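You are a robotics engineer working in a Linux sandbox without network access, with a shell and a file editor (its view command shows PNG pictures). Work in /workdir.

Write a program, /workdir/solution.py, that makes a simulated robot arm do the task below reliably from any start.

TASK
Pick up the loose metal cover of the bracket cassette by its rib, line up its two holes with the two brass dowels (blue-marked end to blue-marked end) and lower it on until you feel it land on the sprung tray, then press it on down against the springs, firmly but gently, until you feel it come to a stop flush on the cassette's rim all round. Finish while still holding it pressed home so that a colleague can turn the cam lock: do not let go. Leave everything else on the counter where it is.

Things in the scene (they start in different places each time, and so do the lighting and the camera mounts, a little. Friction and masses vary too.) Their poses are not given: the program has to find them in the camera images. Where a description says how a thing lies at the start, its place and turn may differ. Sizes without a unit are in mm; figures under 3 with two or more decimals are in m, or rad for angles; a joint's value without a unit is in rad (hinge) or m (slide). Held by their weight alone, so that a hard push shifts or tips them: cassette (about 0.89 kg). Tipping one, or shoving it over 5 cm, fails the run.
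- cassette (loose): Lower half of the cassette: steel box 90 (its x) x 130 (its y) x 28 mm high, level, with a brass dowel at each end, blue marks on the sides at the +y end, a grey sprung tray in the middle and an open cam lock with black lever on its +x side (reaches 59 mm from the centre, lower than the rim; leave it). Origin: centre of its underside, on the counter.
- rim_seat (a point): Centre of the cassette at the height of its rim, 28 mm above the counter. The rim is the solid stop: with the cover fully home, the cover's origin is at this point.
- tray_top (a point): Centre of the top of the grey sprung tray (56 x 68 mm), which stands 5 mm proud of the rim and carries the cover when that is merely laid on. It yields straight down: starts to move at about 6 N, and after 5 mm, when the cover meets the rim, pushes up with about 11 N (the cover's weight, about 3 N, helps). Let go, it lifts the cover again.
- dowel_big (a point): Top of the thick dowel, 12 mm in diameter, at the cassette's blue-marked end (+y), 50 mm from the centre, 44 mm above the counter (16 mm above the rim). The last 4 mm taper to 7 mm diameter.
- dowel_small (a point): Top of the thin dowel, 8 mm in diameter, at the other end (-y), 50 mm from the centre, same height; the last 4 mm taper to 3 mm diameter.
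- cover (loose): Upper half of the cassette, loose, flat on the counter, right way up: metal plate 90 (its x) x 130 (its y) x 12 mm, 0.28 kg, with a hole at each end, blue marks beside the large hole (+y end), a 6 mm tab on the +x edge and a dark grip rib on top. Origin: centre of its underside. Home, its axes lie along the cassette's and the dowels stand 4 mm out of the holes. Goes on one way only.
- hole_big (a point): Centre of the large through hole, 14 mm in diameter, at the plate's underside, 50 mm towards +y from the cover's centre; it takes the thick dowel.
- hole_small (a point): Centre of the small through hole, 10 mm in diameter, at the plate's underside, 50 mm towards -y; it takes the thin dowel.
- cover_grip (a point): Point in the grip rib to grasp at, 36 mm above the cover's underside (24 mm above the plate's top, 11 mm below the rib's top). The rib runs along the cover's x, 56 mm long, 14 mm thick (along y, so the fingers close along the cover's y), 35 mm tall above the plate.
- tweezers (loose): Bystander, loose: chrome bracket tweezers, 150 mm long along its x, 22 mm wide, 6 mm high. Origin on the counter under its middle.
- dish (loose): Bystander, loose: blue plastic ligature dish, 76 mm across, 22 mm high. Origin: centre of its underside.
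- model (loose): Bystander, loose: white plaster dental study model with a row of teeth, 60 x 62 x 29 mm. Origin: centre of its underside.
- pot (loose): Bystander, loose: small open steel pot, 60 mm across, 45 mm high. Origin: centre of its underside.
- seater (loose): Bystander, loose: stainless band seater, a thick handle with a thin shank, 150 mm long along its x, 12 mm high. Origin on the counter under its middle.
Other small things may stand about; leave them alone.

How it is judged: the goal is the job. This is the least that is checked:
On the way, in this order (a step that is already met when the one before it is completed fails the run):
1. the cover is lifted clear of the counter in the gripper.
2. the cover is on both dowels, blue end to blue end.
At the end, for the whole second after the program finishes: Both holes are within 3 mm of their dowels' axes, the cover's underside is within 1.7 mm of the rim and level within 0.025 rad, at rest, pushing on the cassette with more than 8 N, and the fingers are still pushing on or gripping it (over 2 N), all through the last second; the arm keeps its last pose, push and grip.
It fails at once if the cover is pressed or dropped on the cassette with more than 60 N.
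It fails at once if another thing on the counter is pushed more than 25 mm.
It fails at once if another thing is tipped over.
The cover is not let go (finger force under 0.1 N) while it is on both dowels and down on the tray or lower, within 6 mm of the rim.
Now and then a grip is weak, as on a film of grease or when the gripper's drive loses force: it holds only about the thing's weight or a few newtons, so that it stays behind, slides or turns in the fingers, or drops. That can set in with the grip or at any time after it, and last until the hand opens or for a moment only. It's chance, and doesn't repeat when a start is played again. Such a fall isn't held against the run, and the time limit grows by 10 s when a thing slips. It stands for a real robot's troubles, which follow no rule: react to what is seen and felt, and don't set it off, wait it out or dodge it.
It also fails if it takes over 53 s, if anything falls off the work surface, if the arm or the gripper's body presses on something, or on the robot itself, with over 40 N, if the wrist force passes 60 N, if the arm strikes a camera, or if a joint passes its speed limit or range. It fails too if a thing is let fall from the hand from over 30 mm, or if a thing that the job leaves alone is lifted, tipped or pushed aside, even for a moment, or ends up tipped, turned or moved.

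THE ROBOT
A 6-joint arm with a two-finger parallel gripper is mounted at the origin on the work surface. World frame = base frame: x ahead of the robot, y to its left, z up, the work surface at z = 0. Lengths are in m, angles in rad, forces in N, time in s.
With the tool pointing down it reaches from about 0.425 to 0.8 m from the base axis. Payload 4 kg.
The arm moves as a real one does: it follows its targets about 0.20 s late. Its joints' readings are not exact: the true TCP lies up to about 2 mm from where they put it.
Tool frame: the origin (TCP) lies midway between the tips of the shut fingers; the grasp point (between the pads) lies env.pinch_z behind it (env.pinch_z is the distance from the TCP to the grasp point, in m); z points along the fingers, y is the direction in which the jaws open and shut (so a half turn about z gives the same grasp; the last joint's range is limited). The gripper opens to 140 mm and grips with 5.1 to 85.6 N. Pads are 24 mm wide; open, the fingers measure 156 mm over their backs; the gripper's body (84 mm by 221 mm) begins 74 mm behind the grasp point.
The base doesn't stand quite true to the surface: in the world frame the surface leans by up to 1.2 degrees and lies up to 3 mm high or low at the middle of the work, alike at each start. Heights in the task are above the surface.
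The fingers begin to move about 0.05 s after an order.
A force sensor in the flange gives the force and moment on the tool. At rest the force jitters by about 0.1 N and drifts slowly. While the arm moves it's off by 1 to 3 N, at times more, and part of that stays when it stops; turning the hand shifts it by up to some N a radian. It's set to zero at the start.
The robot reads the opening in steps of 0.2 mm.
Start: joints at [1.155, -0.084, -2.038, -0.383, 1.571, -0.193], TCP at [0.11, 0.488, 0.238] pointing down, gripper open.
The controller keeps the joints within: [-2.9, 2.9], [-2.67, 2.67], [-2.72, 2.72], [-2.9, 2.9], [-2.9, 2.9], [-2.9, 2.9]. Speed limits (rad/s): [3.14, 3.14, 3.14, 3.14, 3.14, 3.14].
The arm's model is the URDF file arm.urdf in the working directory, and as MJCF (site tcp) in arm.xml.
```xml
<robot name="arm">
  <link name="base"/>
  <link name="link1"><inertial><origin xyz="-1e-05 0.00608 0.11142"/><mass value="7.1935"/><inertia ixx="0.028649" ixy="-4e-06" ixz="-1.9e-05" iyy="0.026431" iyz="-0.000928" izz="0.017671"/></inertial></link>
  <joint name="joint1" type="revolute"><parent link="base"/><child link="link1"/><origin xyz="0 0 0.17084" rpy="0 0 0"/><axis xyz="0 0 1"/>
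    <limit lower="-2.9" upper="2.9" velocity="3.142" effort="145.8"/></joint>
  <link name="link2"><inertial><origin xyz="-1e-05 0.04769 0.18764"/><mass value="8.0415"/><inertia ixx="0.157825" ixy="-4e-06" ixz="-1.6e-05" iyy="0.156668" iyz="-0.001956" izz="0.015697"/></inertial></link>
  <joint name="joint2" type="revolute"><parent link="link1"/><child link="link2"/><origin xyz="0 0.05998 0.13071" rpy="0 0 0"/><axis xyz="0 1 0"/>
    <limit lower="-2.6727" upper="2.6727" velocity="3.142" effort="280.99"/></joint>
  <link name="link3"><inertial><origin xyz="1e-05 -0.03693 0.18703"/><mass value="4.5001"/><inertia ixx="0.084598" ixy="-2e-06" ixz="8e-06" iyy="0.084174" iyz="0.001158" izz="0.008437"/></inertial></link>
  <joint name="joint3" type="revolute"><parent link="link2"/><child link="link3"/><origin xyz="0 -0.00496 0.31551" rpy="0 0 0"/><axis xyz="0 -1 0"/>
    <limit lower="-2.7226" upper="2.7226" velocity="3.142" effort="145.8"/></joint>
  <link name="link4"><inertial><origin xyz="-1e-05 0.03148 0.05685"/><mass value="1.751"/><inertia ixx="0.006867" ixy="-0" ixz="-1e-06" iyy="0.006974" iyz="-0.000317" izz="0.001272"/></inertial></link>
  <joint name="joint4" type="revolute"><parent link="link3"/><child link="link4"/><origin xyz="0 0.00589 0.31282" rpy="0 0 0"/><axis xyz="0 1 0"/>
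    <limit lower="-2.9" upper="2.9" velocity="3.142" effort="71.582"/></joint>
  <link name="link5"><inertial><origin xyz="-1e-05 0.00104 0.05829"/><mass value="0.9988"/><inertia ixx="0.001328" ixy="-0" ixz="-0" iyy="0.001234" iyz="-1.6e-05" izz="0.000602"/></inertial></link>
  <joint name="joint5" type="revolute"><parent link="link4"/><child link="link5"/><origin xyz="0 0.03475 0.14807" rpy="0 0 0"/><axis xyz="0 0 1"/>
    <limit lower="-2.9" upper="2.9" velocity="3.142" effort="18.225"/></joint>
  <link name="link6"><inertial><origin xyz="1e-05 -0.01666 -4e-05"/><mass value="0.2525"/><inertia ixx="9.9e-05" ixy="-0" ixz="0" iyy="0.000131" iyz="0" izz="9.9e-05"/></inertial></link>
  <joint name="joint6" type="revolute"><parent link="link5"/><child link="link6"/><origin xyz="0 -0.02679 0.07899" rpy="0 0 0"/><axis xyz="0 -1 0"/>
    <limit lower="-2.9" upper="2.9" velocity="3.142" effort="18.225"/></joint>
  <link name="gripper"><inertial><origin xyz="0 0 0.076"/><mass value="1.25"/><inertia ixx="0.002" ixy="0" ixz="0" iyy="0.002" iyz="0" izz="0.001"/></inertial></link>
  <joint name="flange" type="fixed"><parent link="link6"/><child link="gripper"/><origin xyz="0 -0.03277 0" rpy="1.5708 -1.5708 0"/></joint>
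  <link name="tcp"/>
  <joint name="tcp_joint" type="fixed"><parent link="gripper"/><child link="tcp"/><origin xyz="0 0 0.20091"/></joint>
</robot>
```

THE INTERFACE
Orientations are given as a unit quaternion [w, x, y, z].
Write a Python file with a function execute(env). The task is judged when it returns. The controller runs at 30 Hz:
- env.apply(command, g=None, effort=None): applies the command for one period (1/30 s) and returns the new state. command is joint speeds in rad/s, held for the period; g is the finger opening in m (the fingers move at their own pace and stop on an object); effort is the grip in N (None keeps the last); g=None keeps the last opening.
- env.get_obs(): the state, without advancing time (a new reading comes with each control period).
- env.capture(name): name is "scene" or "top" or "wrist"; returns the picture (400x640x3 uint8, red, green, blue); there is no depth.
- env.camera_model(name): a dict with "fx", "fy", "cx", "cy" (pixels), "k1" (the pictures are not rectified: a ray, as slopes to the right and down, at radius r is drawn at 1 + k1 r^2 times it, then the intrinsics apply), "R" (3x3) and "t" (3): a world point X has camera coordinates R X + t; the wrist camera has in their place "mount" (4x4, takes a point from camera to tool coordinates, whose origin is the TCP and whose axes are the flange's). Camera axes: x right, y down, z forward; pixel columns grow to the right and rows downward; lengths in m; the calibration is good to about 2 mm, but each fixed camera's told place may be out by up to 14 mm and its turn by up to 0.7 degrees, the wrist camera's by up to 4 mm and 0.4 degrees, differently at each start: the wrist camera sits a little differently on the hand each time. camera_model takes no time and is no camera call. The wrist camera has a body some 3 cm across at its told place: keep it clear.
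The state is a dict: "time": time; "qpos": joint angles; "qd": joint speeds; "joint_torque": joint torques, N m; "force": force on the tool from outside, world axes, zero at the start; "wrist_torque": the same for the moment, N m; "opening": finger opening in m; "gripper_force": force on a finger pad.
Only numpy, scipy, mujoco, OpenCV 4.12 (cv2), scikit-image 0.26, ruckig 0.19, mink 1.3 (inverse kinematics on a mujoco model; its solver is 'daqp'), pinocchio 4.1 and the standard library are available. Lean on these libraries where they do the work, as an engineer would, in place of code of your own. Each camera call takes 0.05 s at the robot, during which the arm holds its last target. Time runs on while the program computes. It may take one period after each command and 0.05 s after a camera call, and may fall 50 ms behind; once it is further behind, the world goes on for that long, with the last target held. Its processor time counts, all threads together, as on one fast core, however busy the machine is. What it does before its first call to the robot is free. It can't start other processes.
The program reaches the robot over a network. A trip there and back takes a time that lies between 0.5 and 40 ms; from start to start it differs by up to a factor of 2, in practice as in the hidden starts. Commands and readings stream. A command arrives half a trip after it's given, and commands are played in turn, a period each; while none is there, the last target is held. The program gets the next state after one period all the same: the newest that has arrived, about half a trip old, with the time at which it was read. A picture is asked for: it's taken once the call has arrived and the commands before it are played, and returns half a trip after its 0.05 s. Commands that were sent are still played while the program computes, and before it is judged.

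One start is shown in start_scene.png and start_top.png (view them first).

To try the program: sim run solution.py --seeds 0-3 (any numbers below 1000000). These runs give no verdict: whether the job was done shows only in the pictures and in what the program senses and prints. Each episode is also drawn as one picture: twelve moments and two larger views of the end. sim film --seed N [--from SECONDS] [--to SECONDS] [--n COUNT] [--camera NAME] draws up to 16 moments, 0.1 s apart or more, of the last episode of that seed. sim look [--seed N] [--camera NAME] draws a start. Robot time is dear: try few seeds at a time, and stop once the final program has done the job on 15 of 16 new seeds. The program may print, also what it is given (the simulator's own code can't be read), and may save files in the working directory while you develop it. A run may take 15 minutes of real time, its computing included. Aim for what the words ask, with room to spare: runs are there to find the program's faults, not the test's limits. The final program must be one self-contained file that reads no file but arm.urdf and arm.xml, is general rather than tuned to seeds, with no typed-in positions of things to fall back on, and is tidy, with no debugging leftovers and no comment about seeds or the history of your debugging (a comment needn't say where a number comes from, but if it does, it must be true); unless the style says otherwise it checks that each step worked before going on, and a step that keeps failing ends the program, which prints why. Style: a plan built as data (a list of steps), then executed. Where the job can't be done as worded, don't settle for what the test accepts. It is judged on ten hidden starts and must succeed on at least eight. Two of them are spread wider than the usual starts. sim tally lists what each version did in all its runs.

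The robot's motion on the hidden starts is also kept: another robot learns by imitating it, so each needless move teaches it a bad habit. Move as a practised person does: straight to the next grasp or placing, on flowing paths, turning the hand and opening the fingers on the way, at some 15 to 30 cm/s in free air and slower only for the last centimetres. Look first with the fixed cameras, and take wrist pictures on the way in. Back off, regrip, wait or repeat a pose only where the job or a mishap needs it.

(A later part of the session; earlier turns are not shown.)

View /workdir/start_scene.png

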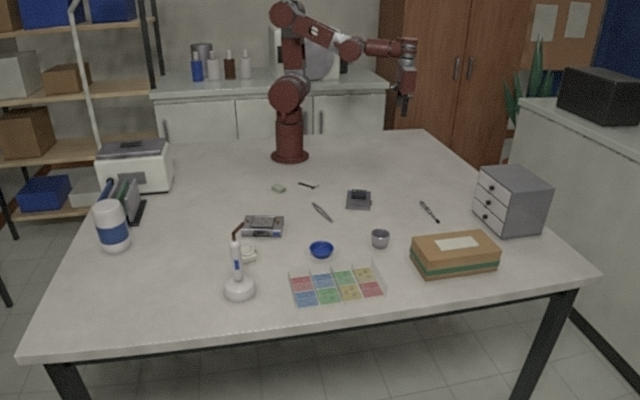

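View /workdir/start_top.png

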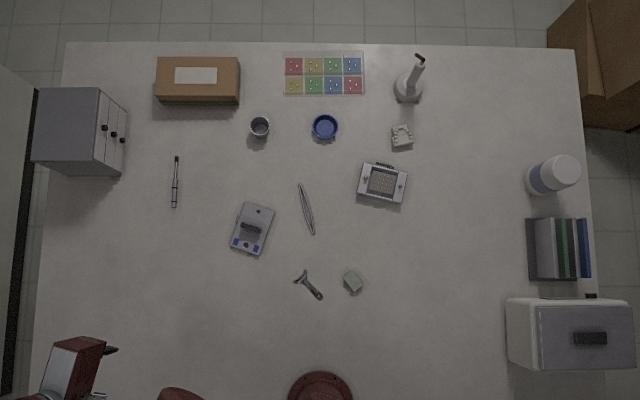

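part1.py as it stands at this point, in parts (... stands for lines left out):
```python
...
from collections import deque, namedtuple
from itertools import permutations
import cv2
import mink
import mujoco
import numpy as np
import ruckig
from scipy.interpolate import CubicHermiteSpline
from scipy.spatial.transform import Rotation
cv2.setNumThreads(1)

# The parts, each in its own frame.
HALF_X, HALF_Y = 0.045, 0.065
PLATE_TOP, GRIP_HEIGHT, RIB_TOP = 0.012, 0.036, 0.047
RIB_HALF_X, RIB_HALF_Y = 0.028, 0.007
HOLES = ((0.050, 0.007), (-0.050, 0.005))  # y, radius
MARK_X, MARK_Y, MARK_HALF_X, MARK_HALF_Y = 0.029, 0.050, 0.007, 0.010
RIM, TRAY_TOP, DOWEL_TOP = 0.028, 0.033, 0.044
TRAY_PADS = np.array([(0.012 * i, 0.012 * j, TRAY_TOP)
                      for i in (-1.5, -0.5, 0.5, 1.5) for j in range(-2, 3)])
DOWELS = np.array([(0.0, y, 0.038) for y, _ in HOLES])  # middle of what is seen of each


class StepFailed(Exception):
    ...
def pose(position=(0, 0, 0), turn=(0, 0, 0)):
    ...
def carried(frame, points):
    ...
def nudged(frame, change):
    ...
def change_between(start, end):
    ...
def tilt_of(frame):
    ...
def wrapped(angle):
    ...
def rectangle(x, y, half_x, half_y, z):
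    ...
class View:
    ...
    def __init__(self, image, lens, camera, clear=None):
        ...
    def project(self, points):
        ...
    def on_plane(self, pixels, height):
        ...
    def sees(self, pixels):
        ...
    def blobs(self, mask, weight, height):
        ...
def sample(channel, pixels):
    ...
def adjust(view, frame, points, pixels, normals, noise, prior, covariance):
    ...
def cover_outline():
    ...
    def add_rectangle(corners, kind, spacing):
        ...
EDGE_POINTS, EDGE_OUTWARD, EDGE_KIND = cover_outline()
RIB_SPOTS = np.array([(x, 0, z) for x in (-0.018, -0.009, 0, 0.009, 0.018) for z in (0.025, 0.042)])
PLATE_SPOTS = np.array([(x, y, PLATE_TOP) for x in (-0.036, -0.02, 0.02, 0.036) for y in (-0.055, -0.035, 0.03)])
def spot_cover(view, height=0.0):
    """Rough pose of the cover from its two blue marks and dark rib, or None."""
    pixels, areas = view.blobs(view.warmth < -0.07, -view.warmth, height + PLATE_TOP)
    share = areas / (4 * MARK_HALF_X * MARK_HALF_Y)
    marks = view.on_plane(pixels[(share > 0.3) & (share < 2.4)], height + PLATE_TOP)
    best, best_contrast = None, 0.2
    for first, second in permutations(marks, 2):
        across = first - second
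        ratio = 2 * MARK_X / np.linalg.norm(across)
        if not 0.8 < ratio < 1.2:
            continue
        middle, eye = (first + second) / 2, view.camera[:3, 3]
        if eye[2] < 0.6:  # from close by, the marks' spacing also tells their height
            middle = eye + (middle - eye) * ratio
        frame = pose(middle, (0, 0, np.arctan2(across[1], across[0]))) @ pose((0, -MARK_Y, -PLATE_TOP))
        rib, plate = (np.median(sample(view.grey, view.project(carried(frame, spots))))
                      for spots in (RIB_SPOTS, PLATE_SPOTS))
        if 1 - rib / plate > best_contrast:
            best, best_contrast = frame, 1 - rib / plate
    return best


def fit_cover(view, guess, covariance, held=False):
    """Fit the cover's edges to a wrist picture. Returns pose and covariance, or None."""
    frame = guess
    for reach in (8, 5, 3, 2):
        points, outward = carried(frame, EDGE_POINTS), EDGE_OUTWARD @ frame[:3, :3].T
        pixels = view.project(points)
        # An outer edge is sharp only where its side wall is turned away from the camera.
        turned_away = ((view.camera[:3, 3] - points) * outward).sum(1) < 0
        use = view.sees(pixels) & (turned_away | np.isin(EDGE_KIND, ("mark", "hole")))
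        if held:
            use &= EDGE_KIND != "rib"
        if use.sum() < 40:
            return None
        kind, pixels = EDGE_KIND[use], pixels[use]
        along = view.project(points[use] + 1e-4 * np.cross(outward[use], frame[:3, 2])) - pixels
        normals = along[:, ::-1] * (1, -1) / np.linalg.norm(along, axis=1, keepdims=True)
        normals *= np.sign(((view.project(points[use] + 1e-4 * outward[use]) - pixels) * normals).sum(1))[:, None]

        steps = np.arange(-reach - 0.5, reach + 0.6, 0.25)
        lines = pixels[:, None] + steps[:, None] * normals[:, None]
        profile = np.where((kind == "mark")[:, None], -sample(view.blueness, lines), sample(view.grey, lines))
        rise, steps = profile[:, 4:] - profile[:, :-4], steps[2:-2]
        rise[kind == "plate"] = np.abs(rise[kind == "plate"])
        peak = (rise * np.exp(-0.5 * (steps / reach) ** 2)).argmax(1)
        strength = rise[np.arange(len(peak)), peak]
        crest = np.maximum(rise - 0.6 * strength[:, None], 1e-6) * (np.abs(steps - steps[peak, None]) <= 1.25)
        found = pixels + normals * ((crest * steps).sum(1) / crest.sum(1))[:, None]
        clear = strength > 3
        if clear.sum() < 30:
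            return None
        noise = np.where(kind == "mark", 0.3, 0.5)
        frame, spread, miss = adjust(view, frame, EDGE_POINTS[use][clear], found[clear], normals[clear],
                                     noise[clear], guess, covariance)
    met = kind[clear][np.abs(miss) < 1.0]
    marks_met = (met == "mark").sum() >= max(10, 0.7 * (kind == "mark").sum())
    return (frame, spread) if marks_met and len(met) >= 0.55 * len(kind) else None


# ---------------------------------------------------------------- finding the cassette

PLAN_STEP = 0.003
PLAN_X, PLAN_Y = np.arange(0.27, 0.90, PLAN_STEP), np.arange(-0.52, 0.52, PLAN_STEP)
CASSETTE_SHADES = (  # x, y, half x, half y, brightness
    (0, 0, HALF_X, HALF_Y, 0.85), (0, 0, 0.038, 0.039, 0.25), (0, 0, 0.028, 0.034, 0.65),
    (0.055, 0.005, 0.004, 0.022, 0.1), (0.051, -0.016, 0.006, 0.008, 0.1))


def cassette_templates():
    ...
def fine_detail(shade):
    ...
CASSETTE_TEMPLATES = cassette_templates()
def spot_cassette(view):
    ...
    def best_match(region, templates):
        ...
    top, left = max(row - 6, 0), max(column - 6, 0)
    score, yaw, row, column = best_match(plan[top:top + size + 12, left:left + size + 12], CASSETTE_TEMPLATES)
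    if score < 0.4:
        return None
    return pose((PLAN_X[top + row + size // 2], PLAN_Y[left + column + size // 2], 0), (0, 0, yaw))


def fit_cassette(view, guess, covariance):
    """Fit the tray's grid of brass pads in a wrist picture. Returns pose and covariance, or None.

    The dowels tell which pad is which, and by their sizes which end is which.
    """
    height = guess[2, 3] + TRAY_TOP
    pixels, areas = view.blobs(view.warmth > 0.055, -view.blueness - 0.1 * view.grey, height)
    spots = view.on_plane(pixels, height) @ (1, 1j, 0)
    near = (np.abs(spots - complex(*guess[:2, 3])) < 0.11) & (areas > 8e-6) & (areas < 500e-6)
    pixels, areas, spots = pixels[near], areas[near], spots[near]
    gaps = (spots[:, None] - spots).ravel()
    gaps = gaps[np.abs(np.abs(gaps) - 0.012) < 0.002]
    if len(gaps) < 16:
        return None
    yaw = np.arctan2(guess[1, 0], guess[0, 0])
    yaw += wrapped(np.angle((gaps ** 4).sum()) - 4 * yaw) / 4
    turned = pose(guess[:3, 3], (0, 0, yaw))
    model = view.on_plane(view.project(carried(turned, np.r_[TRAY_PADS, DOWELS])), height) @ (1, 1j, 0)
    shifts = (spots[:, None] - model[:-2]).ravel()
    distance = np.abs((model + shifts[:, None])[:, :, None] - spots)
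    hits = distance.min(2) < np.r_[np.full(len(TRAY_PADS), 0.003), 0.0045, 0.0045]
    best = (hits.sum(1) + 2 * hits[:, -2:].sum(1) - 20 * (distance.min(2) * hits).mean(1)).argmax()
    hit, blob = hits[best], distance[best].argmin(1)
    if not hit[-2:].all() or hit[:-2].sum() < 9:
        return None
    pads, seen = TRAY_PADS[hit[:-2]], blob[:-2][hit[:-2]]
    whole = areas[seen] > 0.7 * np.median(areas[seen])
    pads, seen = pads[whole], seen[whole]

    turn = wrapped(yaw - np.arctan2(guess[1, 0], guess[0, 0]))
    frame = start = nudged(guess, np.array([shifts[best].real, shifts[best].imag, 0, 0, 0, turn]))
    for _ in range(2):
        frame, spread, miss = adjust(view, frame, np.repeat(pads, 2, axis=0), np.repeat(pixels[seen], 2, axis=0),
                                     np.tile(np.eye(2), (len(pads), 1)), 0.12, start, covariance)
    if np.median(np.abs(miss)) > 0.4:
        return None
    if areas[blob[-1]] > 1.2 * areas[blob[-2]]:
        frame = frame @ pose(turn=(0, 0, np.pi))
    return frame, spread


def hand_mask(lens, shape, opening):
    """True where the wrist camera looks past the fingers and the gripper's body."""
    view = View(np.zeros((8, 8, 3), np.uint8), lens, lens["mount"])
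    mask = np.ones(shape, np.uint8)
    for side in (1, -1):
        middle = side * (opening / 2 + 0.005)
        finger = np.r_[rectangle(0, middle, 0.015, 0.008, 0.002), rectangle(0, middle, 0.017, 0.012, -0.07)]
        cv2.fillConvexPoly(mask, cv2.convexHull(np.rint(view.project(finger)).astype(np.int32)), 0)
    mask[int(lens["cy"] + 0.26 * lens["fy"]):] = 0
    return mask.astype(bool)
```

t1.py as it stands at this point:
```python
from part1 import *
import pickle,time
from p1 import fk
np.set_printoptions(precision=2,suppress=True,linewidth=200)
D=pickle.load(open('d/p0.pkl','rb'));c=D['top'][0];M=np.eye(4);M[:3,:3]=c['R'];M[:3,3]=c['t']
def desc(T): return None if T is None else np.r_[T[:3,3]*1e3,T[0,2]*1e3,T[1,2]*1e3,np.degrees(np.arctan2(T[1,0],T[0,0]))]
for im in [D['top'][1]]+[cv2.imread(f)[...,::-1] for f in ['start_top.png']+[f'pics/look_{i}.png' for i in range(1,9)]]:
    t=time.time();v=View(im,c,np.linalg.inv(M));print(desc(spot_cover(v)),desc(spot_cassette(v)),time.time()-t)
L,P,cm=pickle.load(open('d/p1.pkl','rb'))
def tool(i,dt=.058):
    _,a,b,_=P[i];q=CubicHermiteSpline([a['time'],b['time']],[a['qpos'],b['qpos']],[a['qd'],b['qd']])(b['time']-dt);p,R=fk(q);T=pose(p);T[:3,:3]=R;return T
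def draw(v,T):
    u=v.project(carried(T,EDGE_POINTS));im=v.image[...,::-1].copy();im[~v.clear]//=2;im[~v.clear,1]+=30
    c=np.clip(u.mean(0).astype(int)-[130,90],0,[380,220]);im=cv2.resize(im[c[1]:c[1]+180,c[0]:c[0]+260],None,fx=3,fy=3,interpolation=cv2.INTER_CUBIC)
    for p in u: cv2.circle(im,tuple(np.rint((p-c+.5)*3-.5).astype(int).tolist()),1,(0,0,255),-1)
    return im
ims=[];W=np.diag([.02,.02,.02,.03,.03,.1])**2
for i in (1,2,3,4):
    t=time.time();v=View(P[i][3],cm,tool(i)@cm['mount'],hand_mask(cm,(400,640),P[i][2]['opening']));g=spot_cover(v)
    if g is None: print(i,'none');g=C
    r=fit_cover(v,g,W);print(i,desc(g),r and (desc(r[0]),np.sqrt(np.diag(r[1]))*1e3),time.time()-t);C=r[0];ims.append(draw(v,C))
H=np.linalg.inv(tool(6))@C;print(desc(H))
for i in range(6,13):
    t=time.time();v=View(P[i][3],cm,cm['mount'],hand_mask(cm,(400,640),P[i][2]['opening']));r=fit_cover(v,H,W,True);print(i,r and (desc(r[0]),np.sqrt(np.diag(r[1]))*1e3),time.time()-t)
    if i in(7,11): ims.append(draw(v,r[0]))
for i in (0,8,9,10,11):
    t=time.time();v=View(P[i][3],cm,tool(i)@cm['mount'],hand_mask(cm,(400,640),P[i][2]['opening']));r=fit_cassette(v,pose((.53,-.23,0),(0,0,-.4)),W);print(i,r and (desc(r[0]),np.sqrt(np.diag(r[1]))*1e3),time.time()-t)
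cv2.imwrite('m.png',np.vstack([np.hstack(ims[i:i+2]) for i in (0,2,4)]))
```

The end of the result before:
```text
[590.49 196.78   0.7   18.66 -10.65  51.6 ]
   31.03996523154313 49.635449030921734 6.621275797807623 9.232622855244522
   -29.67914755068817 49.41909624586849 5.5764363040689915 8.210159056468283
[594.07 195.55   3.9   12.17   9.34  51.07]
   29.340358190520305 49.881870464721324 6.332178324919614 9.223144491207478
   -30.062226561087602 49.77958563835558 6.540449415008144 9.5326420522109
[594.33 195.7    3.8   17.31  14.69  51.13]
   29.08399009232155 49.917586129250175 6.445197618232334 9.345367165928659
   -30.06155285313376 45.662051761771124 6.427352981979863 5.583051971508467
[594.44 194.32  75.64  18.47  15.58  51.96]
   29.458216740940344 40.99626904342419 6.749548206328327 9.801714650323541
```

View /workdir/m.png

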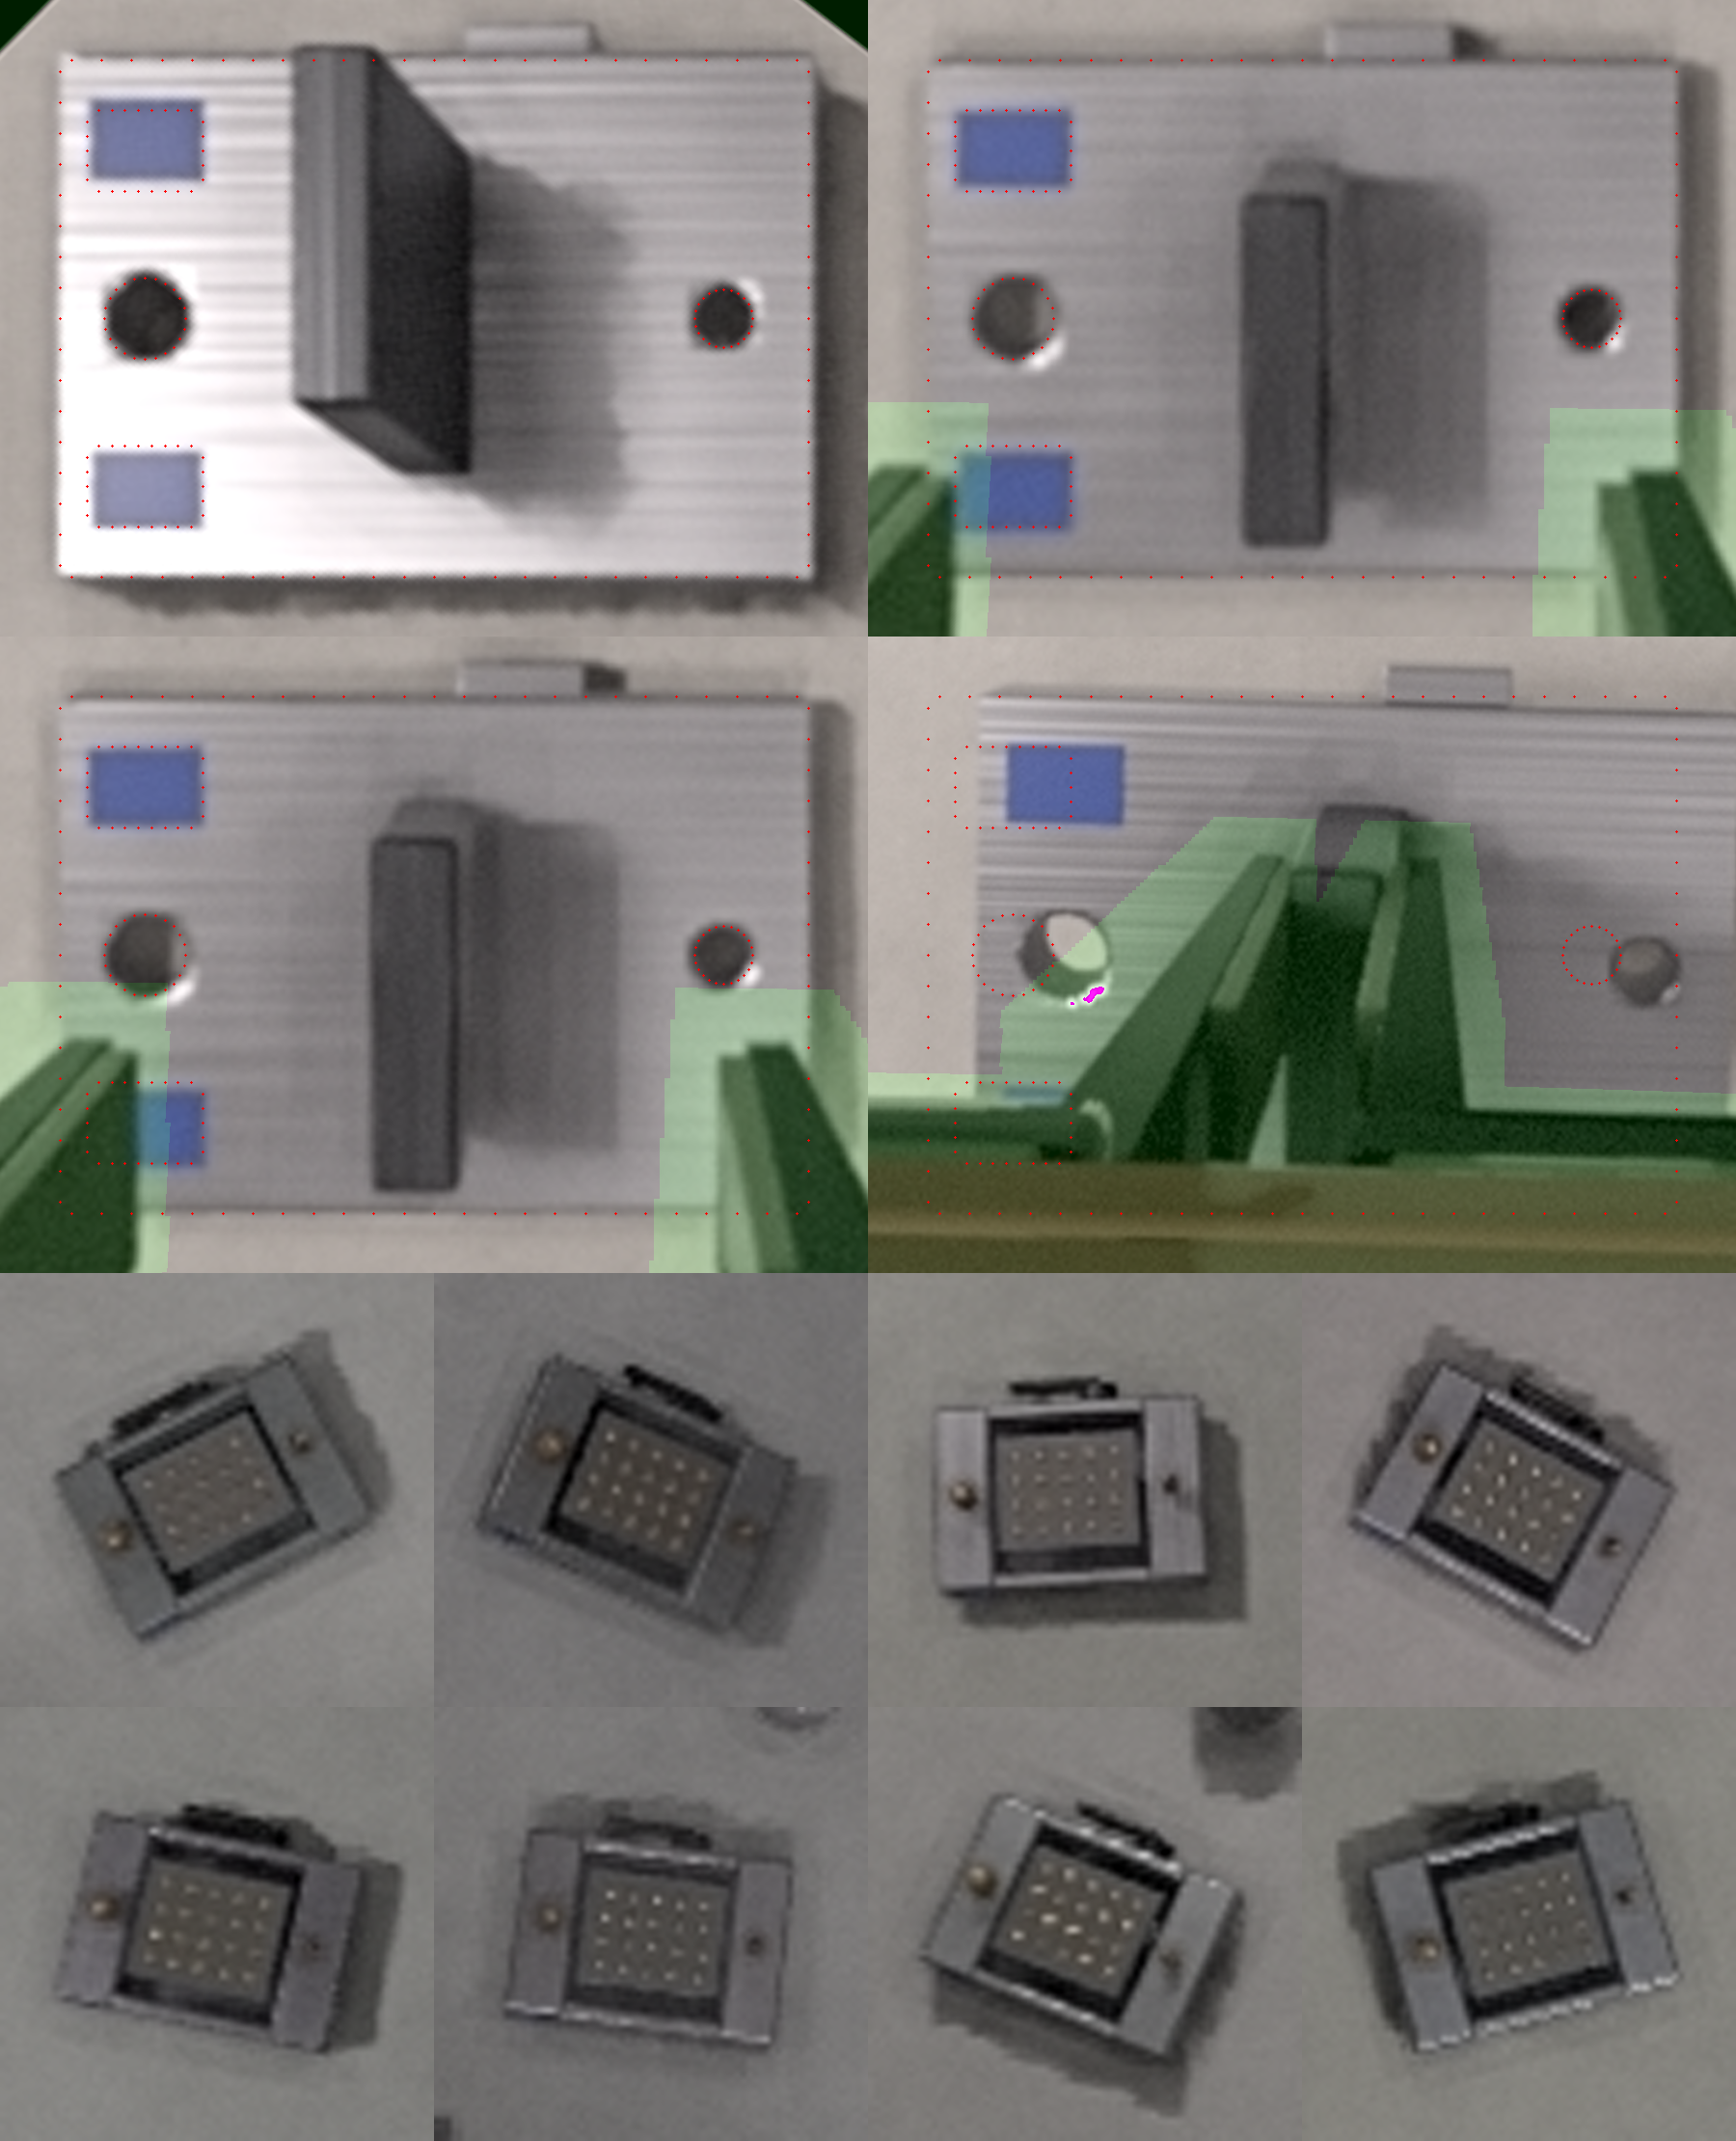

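```bash
cd /workdir; cat > p2.py <<'E'
import numpy as np, pickle, glob
def execute(env):
    q0=np.array([1.155, -0.084, -2.038, -0.383, 1.571, -0.193])
    a=env.get_obs();D={'top':(env.camera_model('top'),env.capture('top')),'wrist':env.camera_model('wrist')}
    b=env.get_obs()
    for i in range(6): c=env.apply(np.zeros(6))
    print([(o['time'],((o['qpos']-q0)*1e3).round(1).tolist()) for o in (a,b,c)])
    pickle.dump(D,open(f"d/top_{len(glob.glob('d/top_*'))}_{int(D['top'][0]['fx']*1000)}.pkl",'wb'))
E
sim run p2.py --seeds 1-14 | grep -v -e peaks -e printed; ls d/top*
```

```text
seed 1: ran (1.62 s)
    [(0.0, [0.5, 4.8, -9.1, 4.2, -0.2, 0.5]), (0.075, [0.4, 4.9, -9.3, 4.4, -0.2, 0.5]), (0.275, [0.4, 4.9, -9.4, 4.4, -0.2, 0.5])]
seed 2: ran (1.59 s)
    [(0.0, [0.5, 4.8, -9.1, 4.3, -0.2, 0.5]), (0.0667, [0.4, 4.9, -9.3, 4.4, -0.2, 0.5]), (0.2667, [0.4, 4.9, -9.4, 4.4, -0.2, 0.5])]
seed 3: ran (1.59 s)
    [(0.0, [0.5, 4.8, -9.1, 4.3, -0.2, 0.5]), (0.0667, [0.4, 4.8, -9.3, 4.4, -0.2, 0.5]), (0.2667, [0.5, 4.9, -9.4, 4.4, -0.2, 0.5])]
seed 4: ran (1.6 s)
    [(0.0, [0.5, 4.8, -9.1, 4.3, -0.2, 0.5]), (0.0667, [0.4, 4.9, -9.3, 4.4, -0.3, 0.5]), (0.2667, [0.4, 4.9, -9.4, 4.4, -0.2, 0.5])]
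seed 5: ran (1.59 s)
    [(0.0, [0.5, 4.8, -9.1, 4.2, -0.2, 0.5]), (0.0667, [0.4, 4.9, -9.3, 4.4, -0.2, 0.5]), (0.2667, [0.5, 4.9, -9.4, 4.4, -0.2, 0.5])]
seed 6: ran (1.6 s)
    [(0.0, [0.5, 4.8, -9.1, 4.2, -0.2, 0.5]), (0.0667, [0.4, 4.9, -9.3, 4.3, -0.3, 0.5]), (0.2667, [0.4, 4.9, -9.4, 4.4, -0.2, 0.5])]
seed 7: ran (1.62 s)
    [(0.0, [0.5, 4.8, -9.1, 4.2, -0.2, 0.5]), (0.075, [0.4, 4.9, -9.3, 4.4, -0.2, 0.5]), (0.275, [0.5, 4.9, -9.4, 4.4, -0.2, 0.5])]
seed 8: ran (1.59 s)
    [(0.0, [0.5, 4.8, -9.2, 4.3, -0.2, 0.5]), (0.0667, [0.4, 4.9, -9.3, 4.4, -0.2, 0.5]), (0.2667, [0.5, 4.9, -9.4, 4.4, -0.2, 0.5])]
seed 9: ran (1.59 s)
    [(0.0, [0.5, 4.8, -9.1, 4.3, -0.2, 0.5]), (0.0667, [0.4, 4.9, -9.3, 4.4, -0.2, 0.5]), (0.2667, [0.4, 4.9, -9.4, 4.4, -0.2, 0.5])]
seed 10: ran (1.6 s)
    [(0.0, [0.5, 4.8, -9.1, 4.3, -0.2, 0.5]), (0.0667, [0.4, 4.8, -9.3, 4.4, -0.2, 0.5]), (0.2667, [0.4, 4.9, -9.4, 4.4, -0.2, 0.5])]
seed 11: ran (1.6 s)
    [(0.0, [0.5, 4.8, -9.2, 4.2, -0.2, 0.5]), (0.0667, [0.4, 4.9, -9.3, 4.4, -0.2, 0.5]), (0.2667, [0.5, 4.9, -9.4, 4.4, -0.2, 0.5])]
seed 12: ran (1.59 s)
    [(0.0, [0.5, 4.8, -9.1, 4.2, -0.2, 0.5]), (0.0667, [0.4, 4.9, -9.3, 4.4, -0.2, 0.5]), (0.2667, [0.5, 4.9, -9.4, 4.4, -0.2, 0.5])]
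seed 13: ran (1.59 s)
    [(0.0, [0.5, 4.8, -9.1, 4.3, -0.2, 0.5]), (0.0667, [0.4, 4.8, -9.3, 4.4, -0.3, 0.5]), (0.2667, [0.4, 4.9, -9.3, 4.4, -0.2, 0.5])]
seed 14: ran (1.6 s)
    [(0.0, [0.5, 4.8, -9.2, 4.3, -0.1, 0.5]), (0.0667, [0.4, 4.9, -9.3, 4.3, -0.2, 0.5]), (0.2667, [0.5, 4.9, -9.4, 4.4, -0.2, 0.5])]
seed 1 drawn, picture: /workdir/pics/film_16_1.png
seed 2 drawn, picture: /workdir/pics/film_16_2.png
seed 3 drawn, picture: /workdir/pics/film_16_3.png
seed 4 drawn, picture: /workdir/pics/film_16_4.png
seed 5 drawn, picture: /workdir/pics/film_16_5.png
seed 6 drawn, picture: /workdir/pics/film_16_6.png
seed 7 drawn, picture: /workdir/pics/film_16_7.png
seed 8 drawn, picture: /workdir/pics/film_16_8.png
seed 9 drawn, picture: /workdir/pics/film_16_9.png
seed 10 drawn, picture: /workdir/pics/film_16_10.png
seed 11 drawn, picture: /workdir/pics/film_16_11.png
seed 12 drawn, picture: /workdir/pics/film_16_12.png
seed 13 drawn, picture: /workdir/pics/film_16_13.png
seed 14 drawn, picture: /workdir/pics/film_16_14.png
14 run
d/top_0_426546.pkl
d/top_10_426546.pkl
d/top_11_426546.pkl
d/top_12_426546.pkl
d/top_13_426546.pkl
d/top_1_426546.pkl
d/top_2_426546.pkl
d/top_3_426546.pkl
d/top_4_426546.pkl
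d/top_5_426546.pkl
d/top_6_426546.pkl
d/top_7_426546.pkl
d/top_8_426546.pkl
d/top_9_426546.pkl
```

```bash
cd /workdir; python - <<'E'
s=open('part1.py').read()
s=s.replace("= 0.029, 0.050, 0.007, 0.010","= 0.030, 0.050, 0.007, 0.010")
a=s.index("PLAN_STEP = ");b=s.index("def fit_cassette")
s=s[:a]+'''MAP_STEP, TEMPLATE_SIZE = 0.003, 49
MAP_X, MAP_Y = np.arange(0.27, 0.90, MAP_STEP), np.arange(-0.55, 0.55, MAP_STEP)
CASSETTE_PATCHES = (  # x, y, half x, half y, (brightness, warmth)
    (0, 0, HALF_X, HALF_Y, (0.8, -0.15)),  # steel box
    (0, 0, 0.038, 0.039, (0.25, -0.15)),  # well
    (0, 0, 0.028, 0.034, (0.65, 0.1)),  # tray
    (0, 0, 0.022, 0.028, (0.7, 0.6)),  # brass pads
    (0, 0.050, 0.005, 0.005, (0.7, 1.5)),  # thick dowel
    (0, -0.050, 0.0035, 0.0035, (0.6, 1.0)),  # thin dowel
    (0.054, 0.002, 0.005, 0.025, (0.1, 0.0)))  # cam lock


def detail(layers):
    """Brightness and warmth layers without their noise and slow shading."""
    return cv2.split(cv2.GaussianBlur(layers, (0, 0), 0.8) - cv2.GaussianBlur(layers, (0, 0), 6))


def cassette_template(yaw):
    """The cassette as seen from straight above."""
    fine = 3 * TEMPLATE_SIZE
    axis = (np.arange(fine) - (fine - 1) / 2) * MAP_STEP / 3
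    x, y = np.meshgrid(axis, axis, indexing="ij")
    own_x, own_y = x * np.cos(yaw) + y * np.sin(yaw), y * np.cos(yaw) - x * np.sin(yaw)
    layers = np.full((fine, fine, 2), (1, 0), np.float32)
    for mid_x, mid_y, half_x, half_y, look in CASSETTE_PATCHES:
        layers[(np.abs(own_x - mid_x) < half_x) & (np.abs(own_y - mid_y) < half_y)] = look
    return detail(cv2.resize(layers, (TEMPLATE_SIZE, TEMPLATE_SIZE), interpolation=cv2.INTER_AREA))


CASSETTE_TEMPLATES = [(yaw, cassette_template(yaw)) for yaw in np.radians(np.arange(-180, 180, 3))]


def spot_cassette(view):
    """Rough pose of the cassette in a fixed camera's picture, or None."""
    x, y = np.meshgrid(MAP_X, MAP_Y, indexing="ij")
    pixels = view.project(np.c_[x.ravel(), y.ravel(), np.full(x.size, RIM)]).reshape(*x.shape, 2)
    layers = detail(np.dstack([sample(view.grey, pixels), sample(view.warmth, pixels)]))

    def best_match(box, templates):
        matches = []
        for yaw, template in templates:
            scores = sum(cv2.matchTemplate(layer[box], part, cv2.TM_CCOEFF_NORMED)
                         for layer, part in zip(layers, template)) / 2
            _, score, _, (column, row) = cv2.minMaxLoc(scores)
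            matches.append((score, yaw, row, column))
        return max(matches)

    _, _, row, column = best_match(np.s_[:, :], CASSETTE_TEMPLATES[::4])
    top, left, span = max(row - 5, 0), max(column - 5, 0), TEMPLATE_SIZE + 10
    score, yaw, row, column = best_match(np.s_[top:top + span, left:left + span], CASSETTE_TEMPLATES)
    if score < 0.42:
        return None
    middle = TEMPLATE_SIZE // 2
    return pose((MAP_X[top + row + middle], MAP_Y[left + column + middle], 0), (0, 0, yaw))


'''+s[b:]
s=s.replace("rectangle(0, middle, 0.015, 0.008, 0.002), rectangle(0, middle, 0.017, 0.012, -0.07)","rectangle(0, middle, 0.013, 0.007, 0.0), rectangle(0, middle, 0.012, 0.009, -0.07)")
s=s.replace('''def fit_cover(view, guess, covariance, held=False):
    """Fit the cover's edges to a wrist picture. Returns pose and covariance, or None."""
    frame = guess
''','''def fit_cover(view, guess, covariance, held=False, start=None):
    """Fit the cover's edges to a wrist picture. Returns pose and covariance, or None."""
    frame = guess if start is None else start
''')
s=s.replace('''# ---------------------------------------------------------------- finding the cassette''','''def fit_held_cover(view, guess, covariance):
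    """The cover's pose in a view from the tool frame, allowing for a slide along the fingers, or None."""
    mark = max(carried(guess, [(side * MARK_X, MARK_Y, PLATE_TOP) for side in (1, -1)]), key=lambda p: p[0])
    pixels, areas = view.blobs(view.warmth < -0.07, -view.warmth, mark[2])
    pixels = pixels[(areas > 100e-6) & (areas < 600e-6)]
    if len(pixels) == 0:
        return None
    for slide in (0.0, 0.008, -0.008, 0.016):
        shifts = view.on_plane(pixels, mark[2] + slide) - mark
        shift = shifts[np.linalg.norm(shifts, axis=1).argmin()]
        fit = fit_cover(view, guess, covariance, held=True, start=pose(shift) @ guess)
        if fit:
            return fit[0]
    return None


# ---------------------------------------------------------------- finding the cassette''')
open('part1.py','w').write(s)
E
cat > t3.py <<'E'
exec(open('t1.py').read().split("for im in")[0])
ns={};exec(open('part1.py').read().replace("    if score < 0.42:","    print(round(score,2),'flip',round(best_match(np.s_[top:top + span, left:left + span],[t for t in CASSETTE_TEMPLATES if abs(wrapped(t[0]-yaw))>1])[0],2),end=' ')\n    for l in layers: l[top+10:top+span-10,left+10:left+span-10]*=.01\n    print('other',round(best_match(np.s_[:,:],CASSETTE_TEMPLATES[::4])[0],2),end=' ')\n    if score < 0.42:").replace("        if 1 - rib","        print('c',round(1-rib/plate,2),end=' ')\n        if 1 - rib"),ns)
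for i in range(14):
    D=pickle.load(open(f'd/top_{i}_426546.pkl','rb'));c,im=D['top'];M=np.eye(4);M[:3,:3]=c['R'];M[:3,3]=c['t']
    t=time.time();v=View(im,c,np.linalg.inv(M));print(i+1,desc(ns['spot_cover'](v))[[0,1,5]],desc(ns['spot_cassette'](v))[[0,1,5]],round(time.time()-t,2),D['wrist']['mount'][:3,3]*1e3)
E
python t3.py; sed -i 's/^H=np.linalg.inv(tool(6))@C;/H=np.linalg.inv(tool(6))@C;H[1,3]=0;/; s/r=fit_cover(v,H,W,True);print(i,r and (desc(r\[0\]),np.sqrt(np.diag(r\[1\]))\*1e3)/r=[fit_held_cover(v,H,W)];print(i,desc(r[0])/; s/^for im in .*/for im in []:/' t1.py; rm m.png; python t1.py
```

View /workdir/m.png

```text
c -0.23 c 0.45 0.75 flip 0.57 other 0.42 1 [ 609.49 -103.6   -90.64] [579. 206.  24.] 0.22 [  69.04   20.44 -179.59]
c -0.01 c 0.56 0.75 flip 0.59 other 0.39 2 [ 586.66  246.19 -137.47] [ 570. -223.  -24.] 0.22 [  69.04   20.44 -179.59]
c -0.05 c 0.58 0.74 flip 0.57 other 0.41 3 [563.   271.35 -95.14] [ 522. -283.  -24.] 0.21 [  69.04   20.44 -179.59]
c 0.57 c 0.01 0.66 flip 0.6 other 0.33 4 [ 562.48 -196.41   41.17] [561. 164.   3.] 0.22 [  69.04   20.44 -179.59]
c 0.61 c 0.01 0.8 flip 0.58 other 0.43 5 [ 618.43 -173.6    65.31] [477. 182. -15.] 0.22 [  69.04   20.44 -179.59]
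c 0.59 c -0.05 0.72 flip 0.62 other 0.37 6 [495.42 -62.73  41.55] [591. 269. -15.] 0.22 [  69.04   20.44 -179.59]
c 0.07 c 0.48 0.75 flip 0.55 other 0.41 7 [ 548.43  297.84 -162.39] [ 624. -136.   -9.] 0.22 [  69.04   20.44 -179.59]
c -0.03 c 0.68 0.75 flip 0.56 other 0.41 8 [ 640.87  293.95 -141.66] [ 483. -151.   15.] 0.22 [  69.04   20.44 -179.59]
c -0.02 c 0.62 0.65 flip 0.52 other 0.41 9 [ 566.62 -183.01  141.28] [477. 353.  15.] 0.22 [  69.03   20.44 -179.59]
c -0.05 c 0.38 0.74 flip 0.57 other 0.41 10 [ 602.25  117.64 -101.  ] [ 579. -241.  -21.] 0.22 [  69.04   20.45 -179.59]
c 0.62 c -0.04 0.67 flip 0.59 other 0.37 11 [ 459.14 -214.76   55.19] [615. 227. -21.] 0.22 [  69.04   20.44 -179.59]
c 0.64 c -0.03 0.72 flip 0.54 other 0.37 12 [466.18 339.7   46.14] [ 435. -310.  -27.] 0.22 [  69.04   20.43 -179.59]
c 0.48 c -0.07 0.67 flip 0.5 other 0.45 13 [ 633.55 -159.2    37.43] [486. 164. -15.] 0.22 [  69.03   20.44 -179.59]
c 0.0 c 0.58 0.68 flip 0.63 other 0.39 14 [ 503.69 -274.74 -108.06] [627. 254.  21.] 0.22 [  69.04   20.44 -179.59]
1 [592.48 194.47   5.01   0.     0.    51.65] (array([590.55, 197.53,  -0.12,  15.48, -16.33,  51.3 ]), array([0.08, 0.32, 0.44, 2.83, 2.67, 1.55])) 0.011397600173950195
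2 [594.04 195.24   1.92   0.     0.    51.63] (array([593.82, 195.37,   3.24,  13.64,  11.88,  51.17]), array([0.13, 0.08, 0.35, 4.63, 3.99, 1.56])) 0.012502670288085938
3 [597.82 196.89   1.37   0.     0.    55.8 ] (array([594.  , 195.48,   2.95,  12.31,   9.61,  51.36]), array([0.13, 0.08, 0.32, 4.34, 3.79, 1.65])) 0.009773492813110352
4 none
4 [594.   195.48   2.95  12.31   9.61  51.36] (array([594.39, 195.52,   2.95,   4.46,   3.7 ,  51.65]), array([0.16, 0.07, 0.28, 3.82, 3.61, 2.25])) 0.008554458618164062
[-14.29   0.    28.99  19.5   13.03  -0.82]
6 [-14.67   0.61  29.65   5.12   8.51   0.12] 0.008090734481811523
7 [-14.23   0.93  29.53   7.5   16.69  -0.18] 0.007862567901611328
8 [-14.78   0.63  29.7    9.9    8.15   0.11] 0.007815837860107422
9 [-14.99   0.65  29.58  10.71  13.71   0.35] 0.007542848587036133
10 [-14.99   0.63  29.54  11.03  14.23   0.35] 0.007272958755493164
11 [-14.98   0.6   29.45  13.82  11.31   0.32] 0.007066965103149414
12 [-14.89   0.59  29.39  17.89   8.88   0.14] 0.008104085922241211
0 (array([ 513.01, -247.1 ,   -1.22,    1.99,  -10.71,  -27.26]), array([ 0.37,  0.37,  0.27, 11.  , 11.47,  1.22])) 0.007930994033813477
8 None 0.0030596256256103516
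9 (array([ 514.13, -247.83,   -1.39,   -4.59,   -8.56,  -27.33]), array([0.16, 0.25, 0.36, 4.28, 4.33, 1.13])) 0.00732731819152832
10 (array([ 513.39, -247.55,   -1.39,   -6.51,    3.21,  -27.29]), array([ 0.49,  0.44,  0.23, 13.67, 15.17,  0.91])) 0.007065534591674805
11 (array([ 513.21, -247.2 ,   -1.27,   -4.38,   -3.39,  -27.27]), array([ 0.42,  0.4 ,  0.24, 12.25, 13.08,  0.96])) 0.00685882568359375
```

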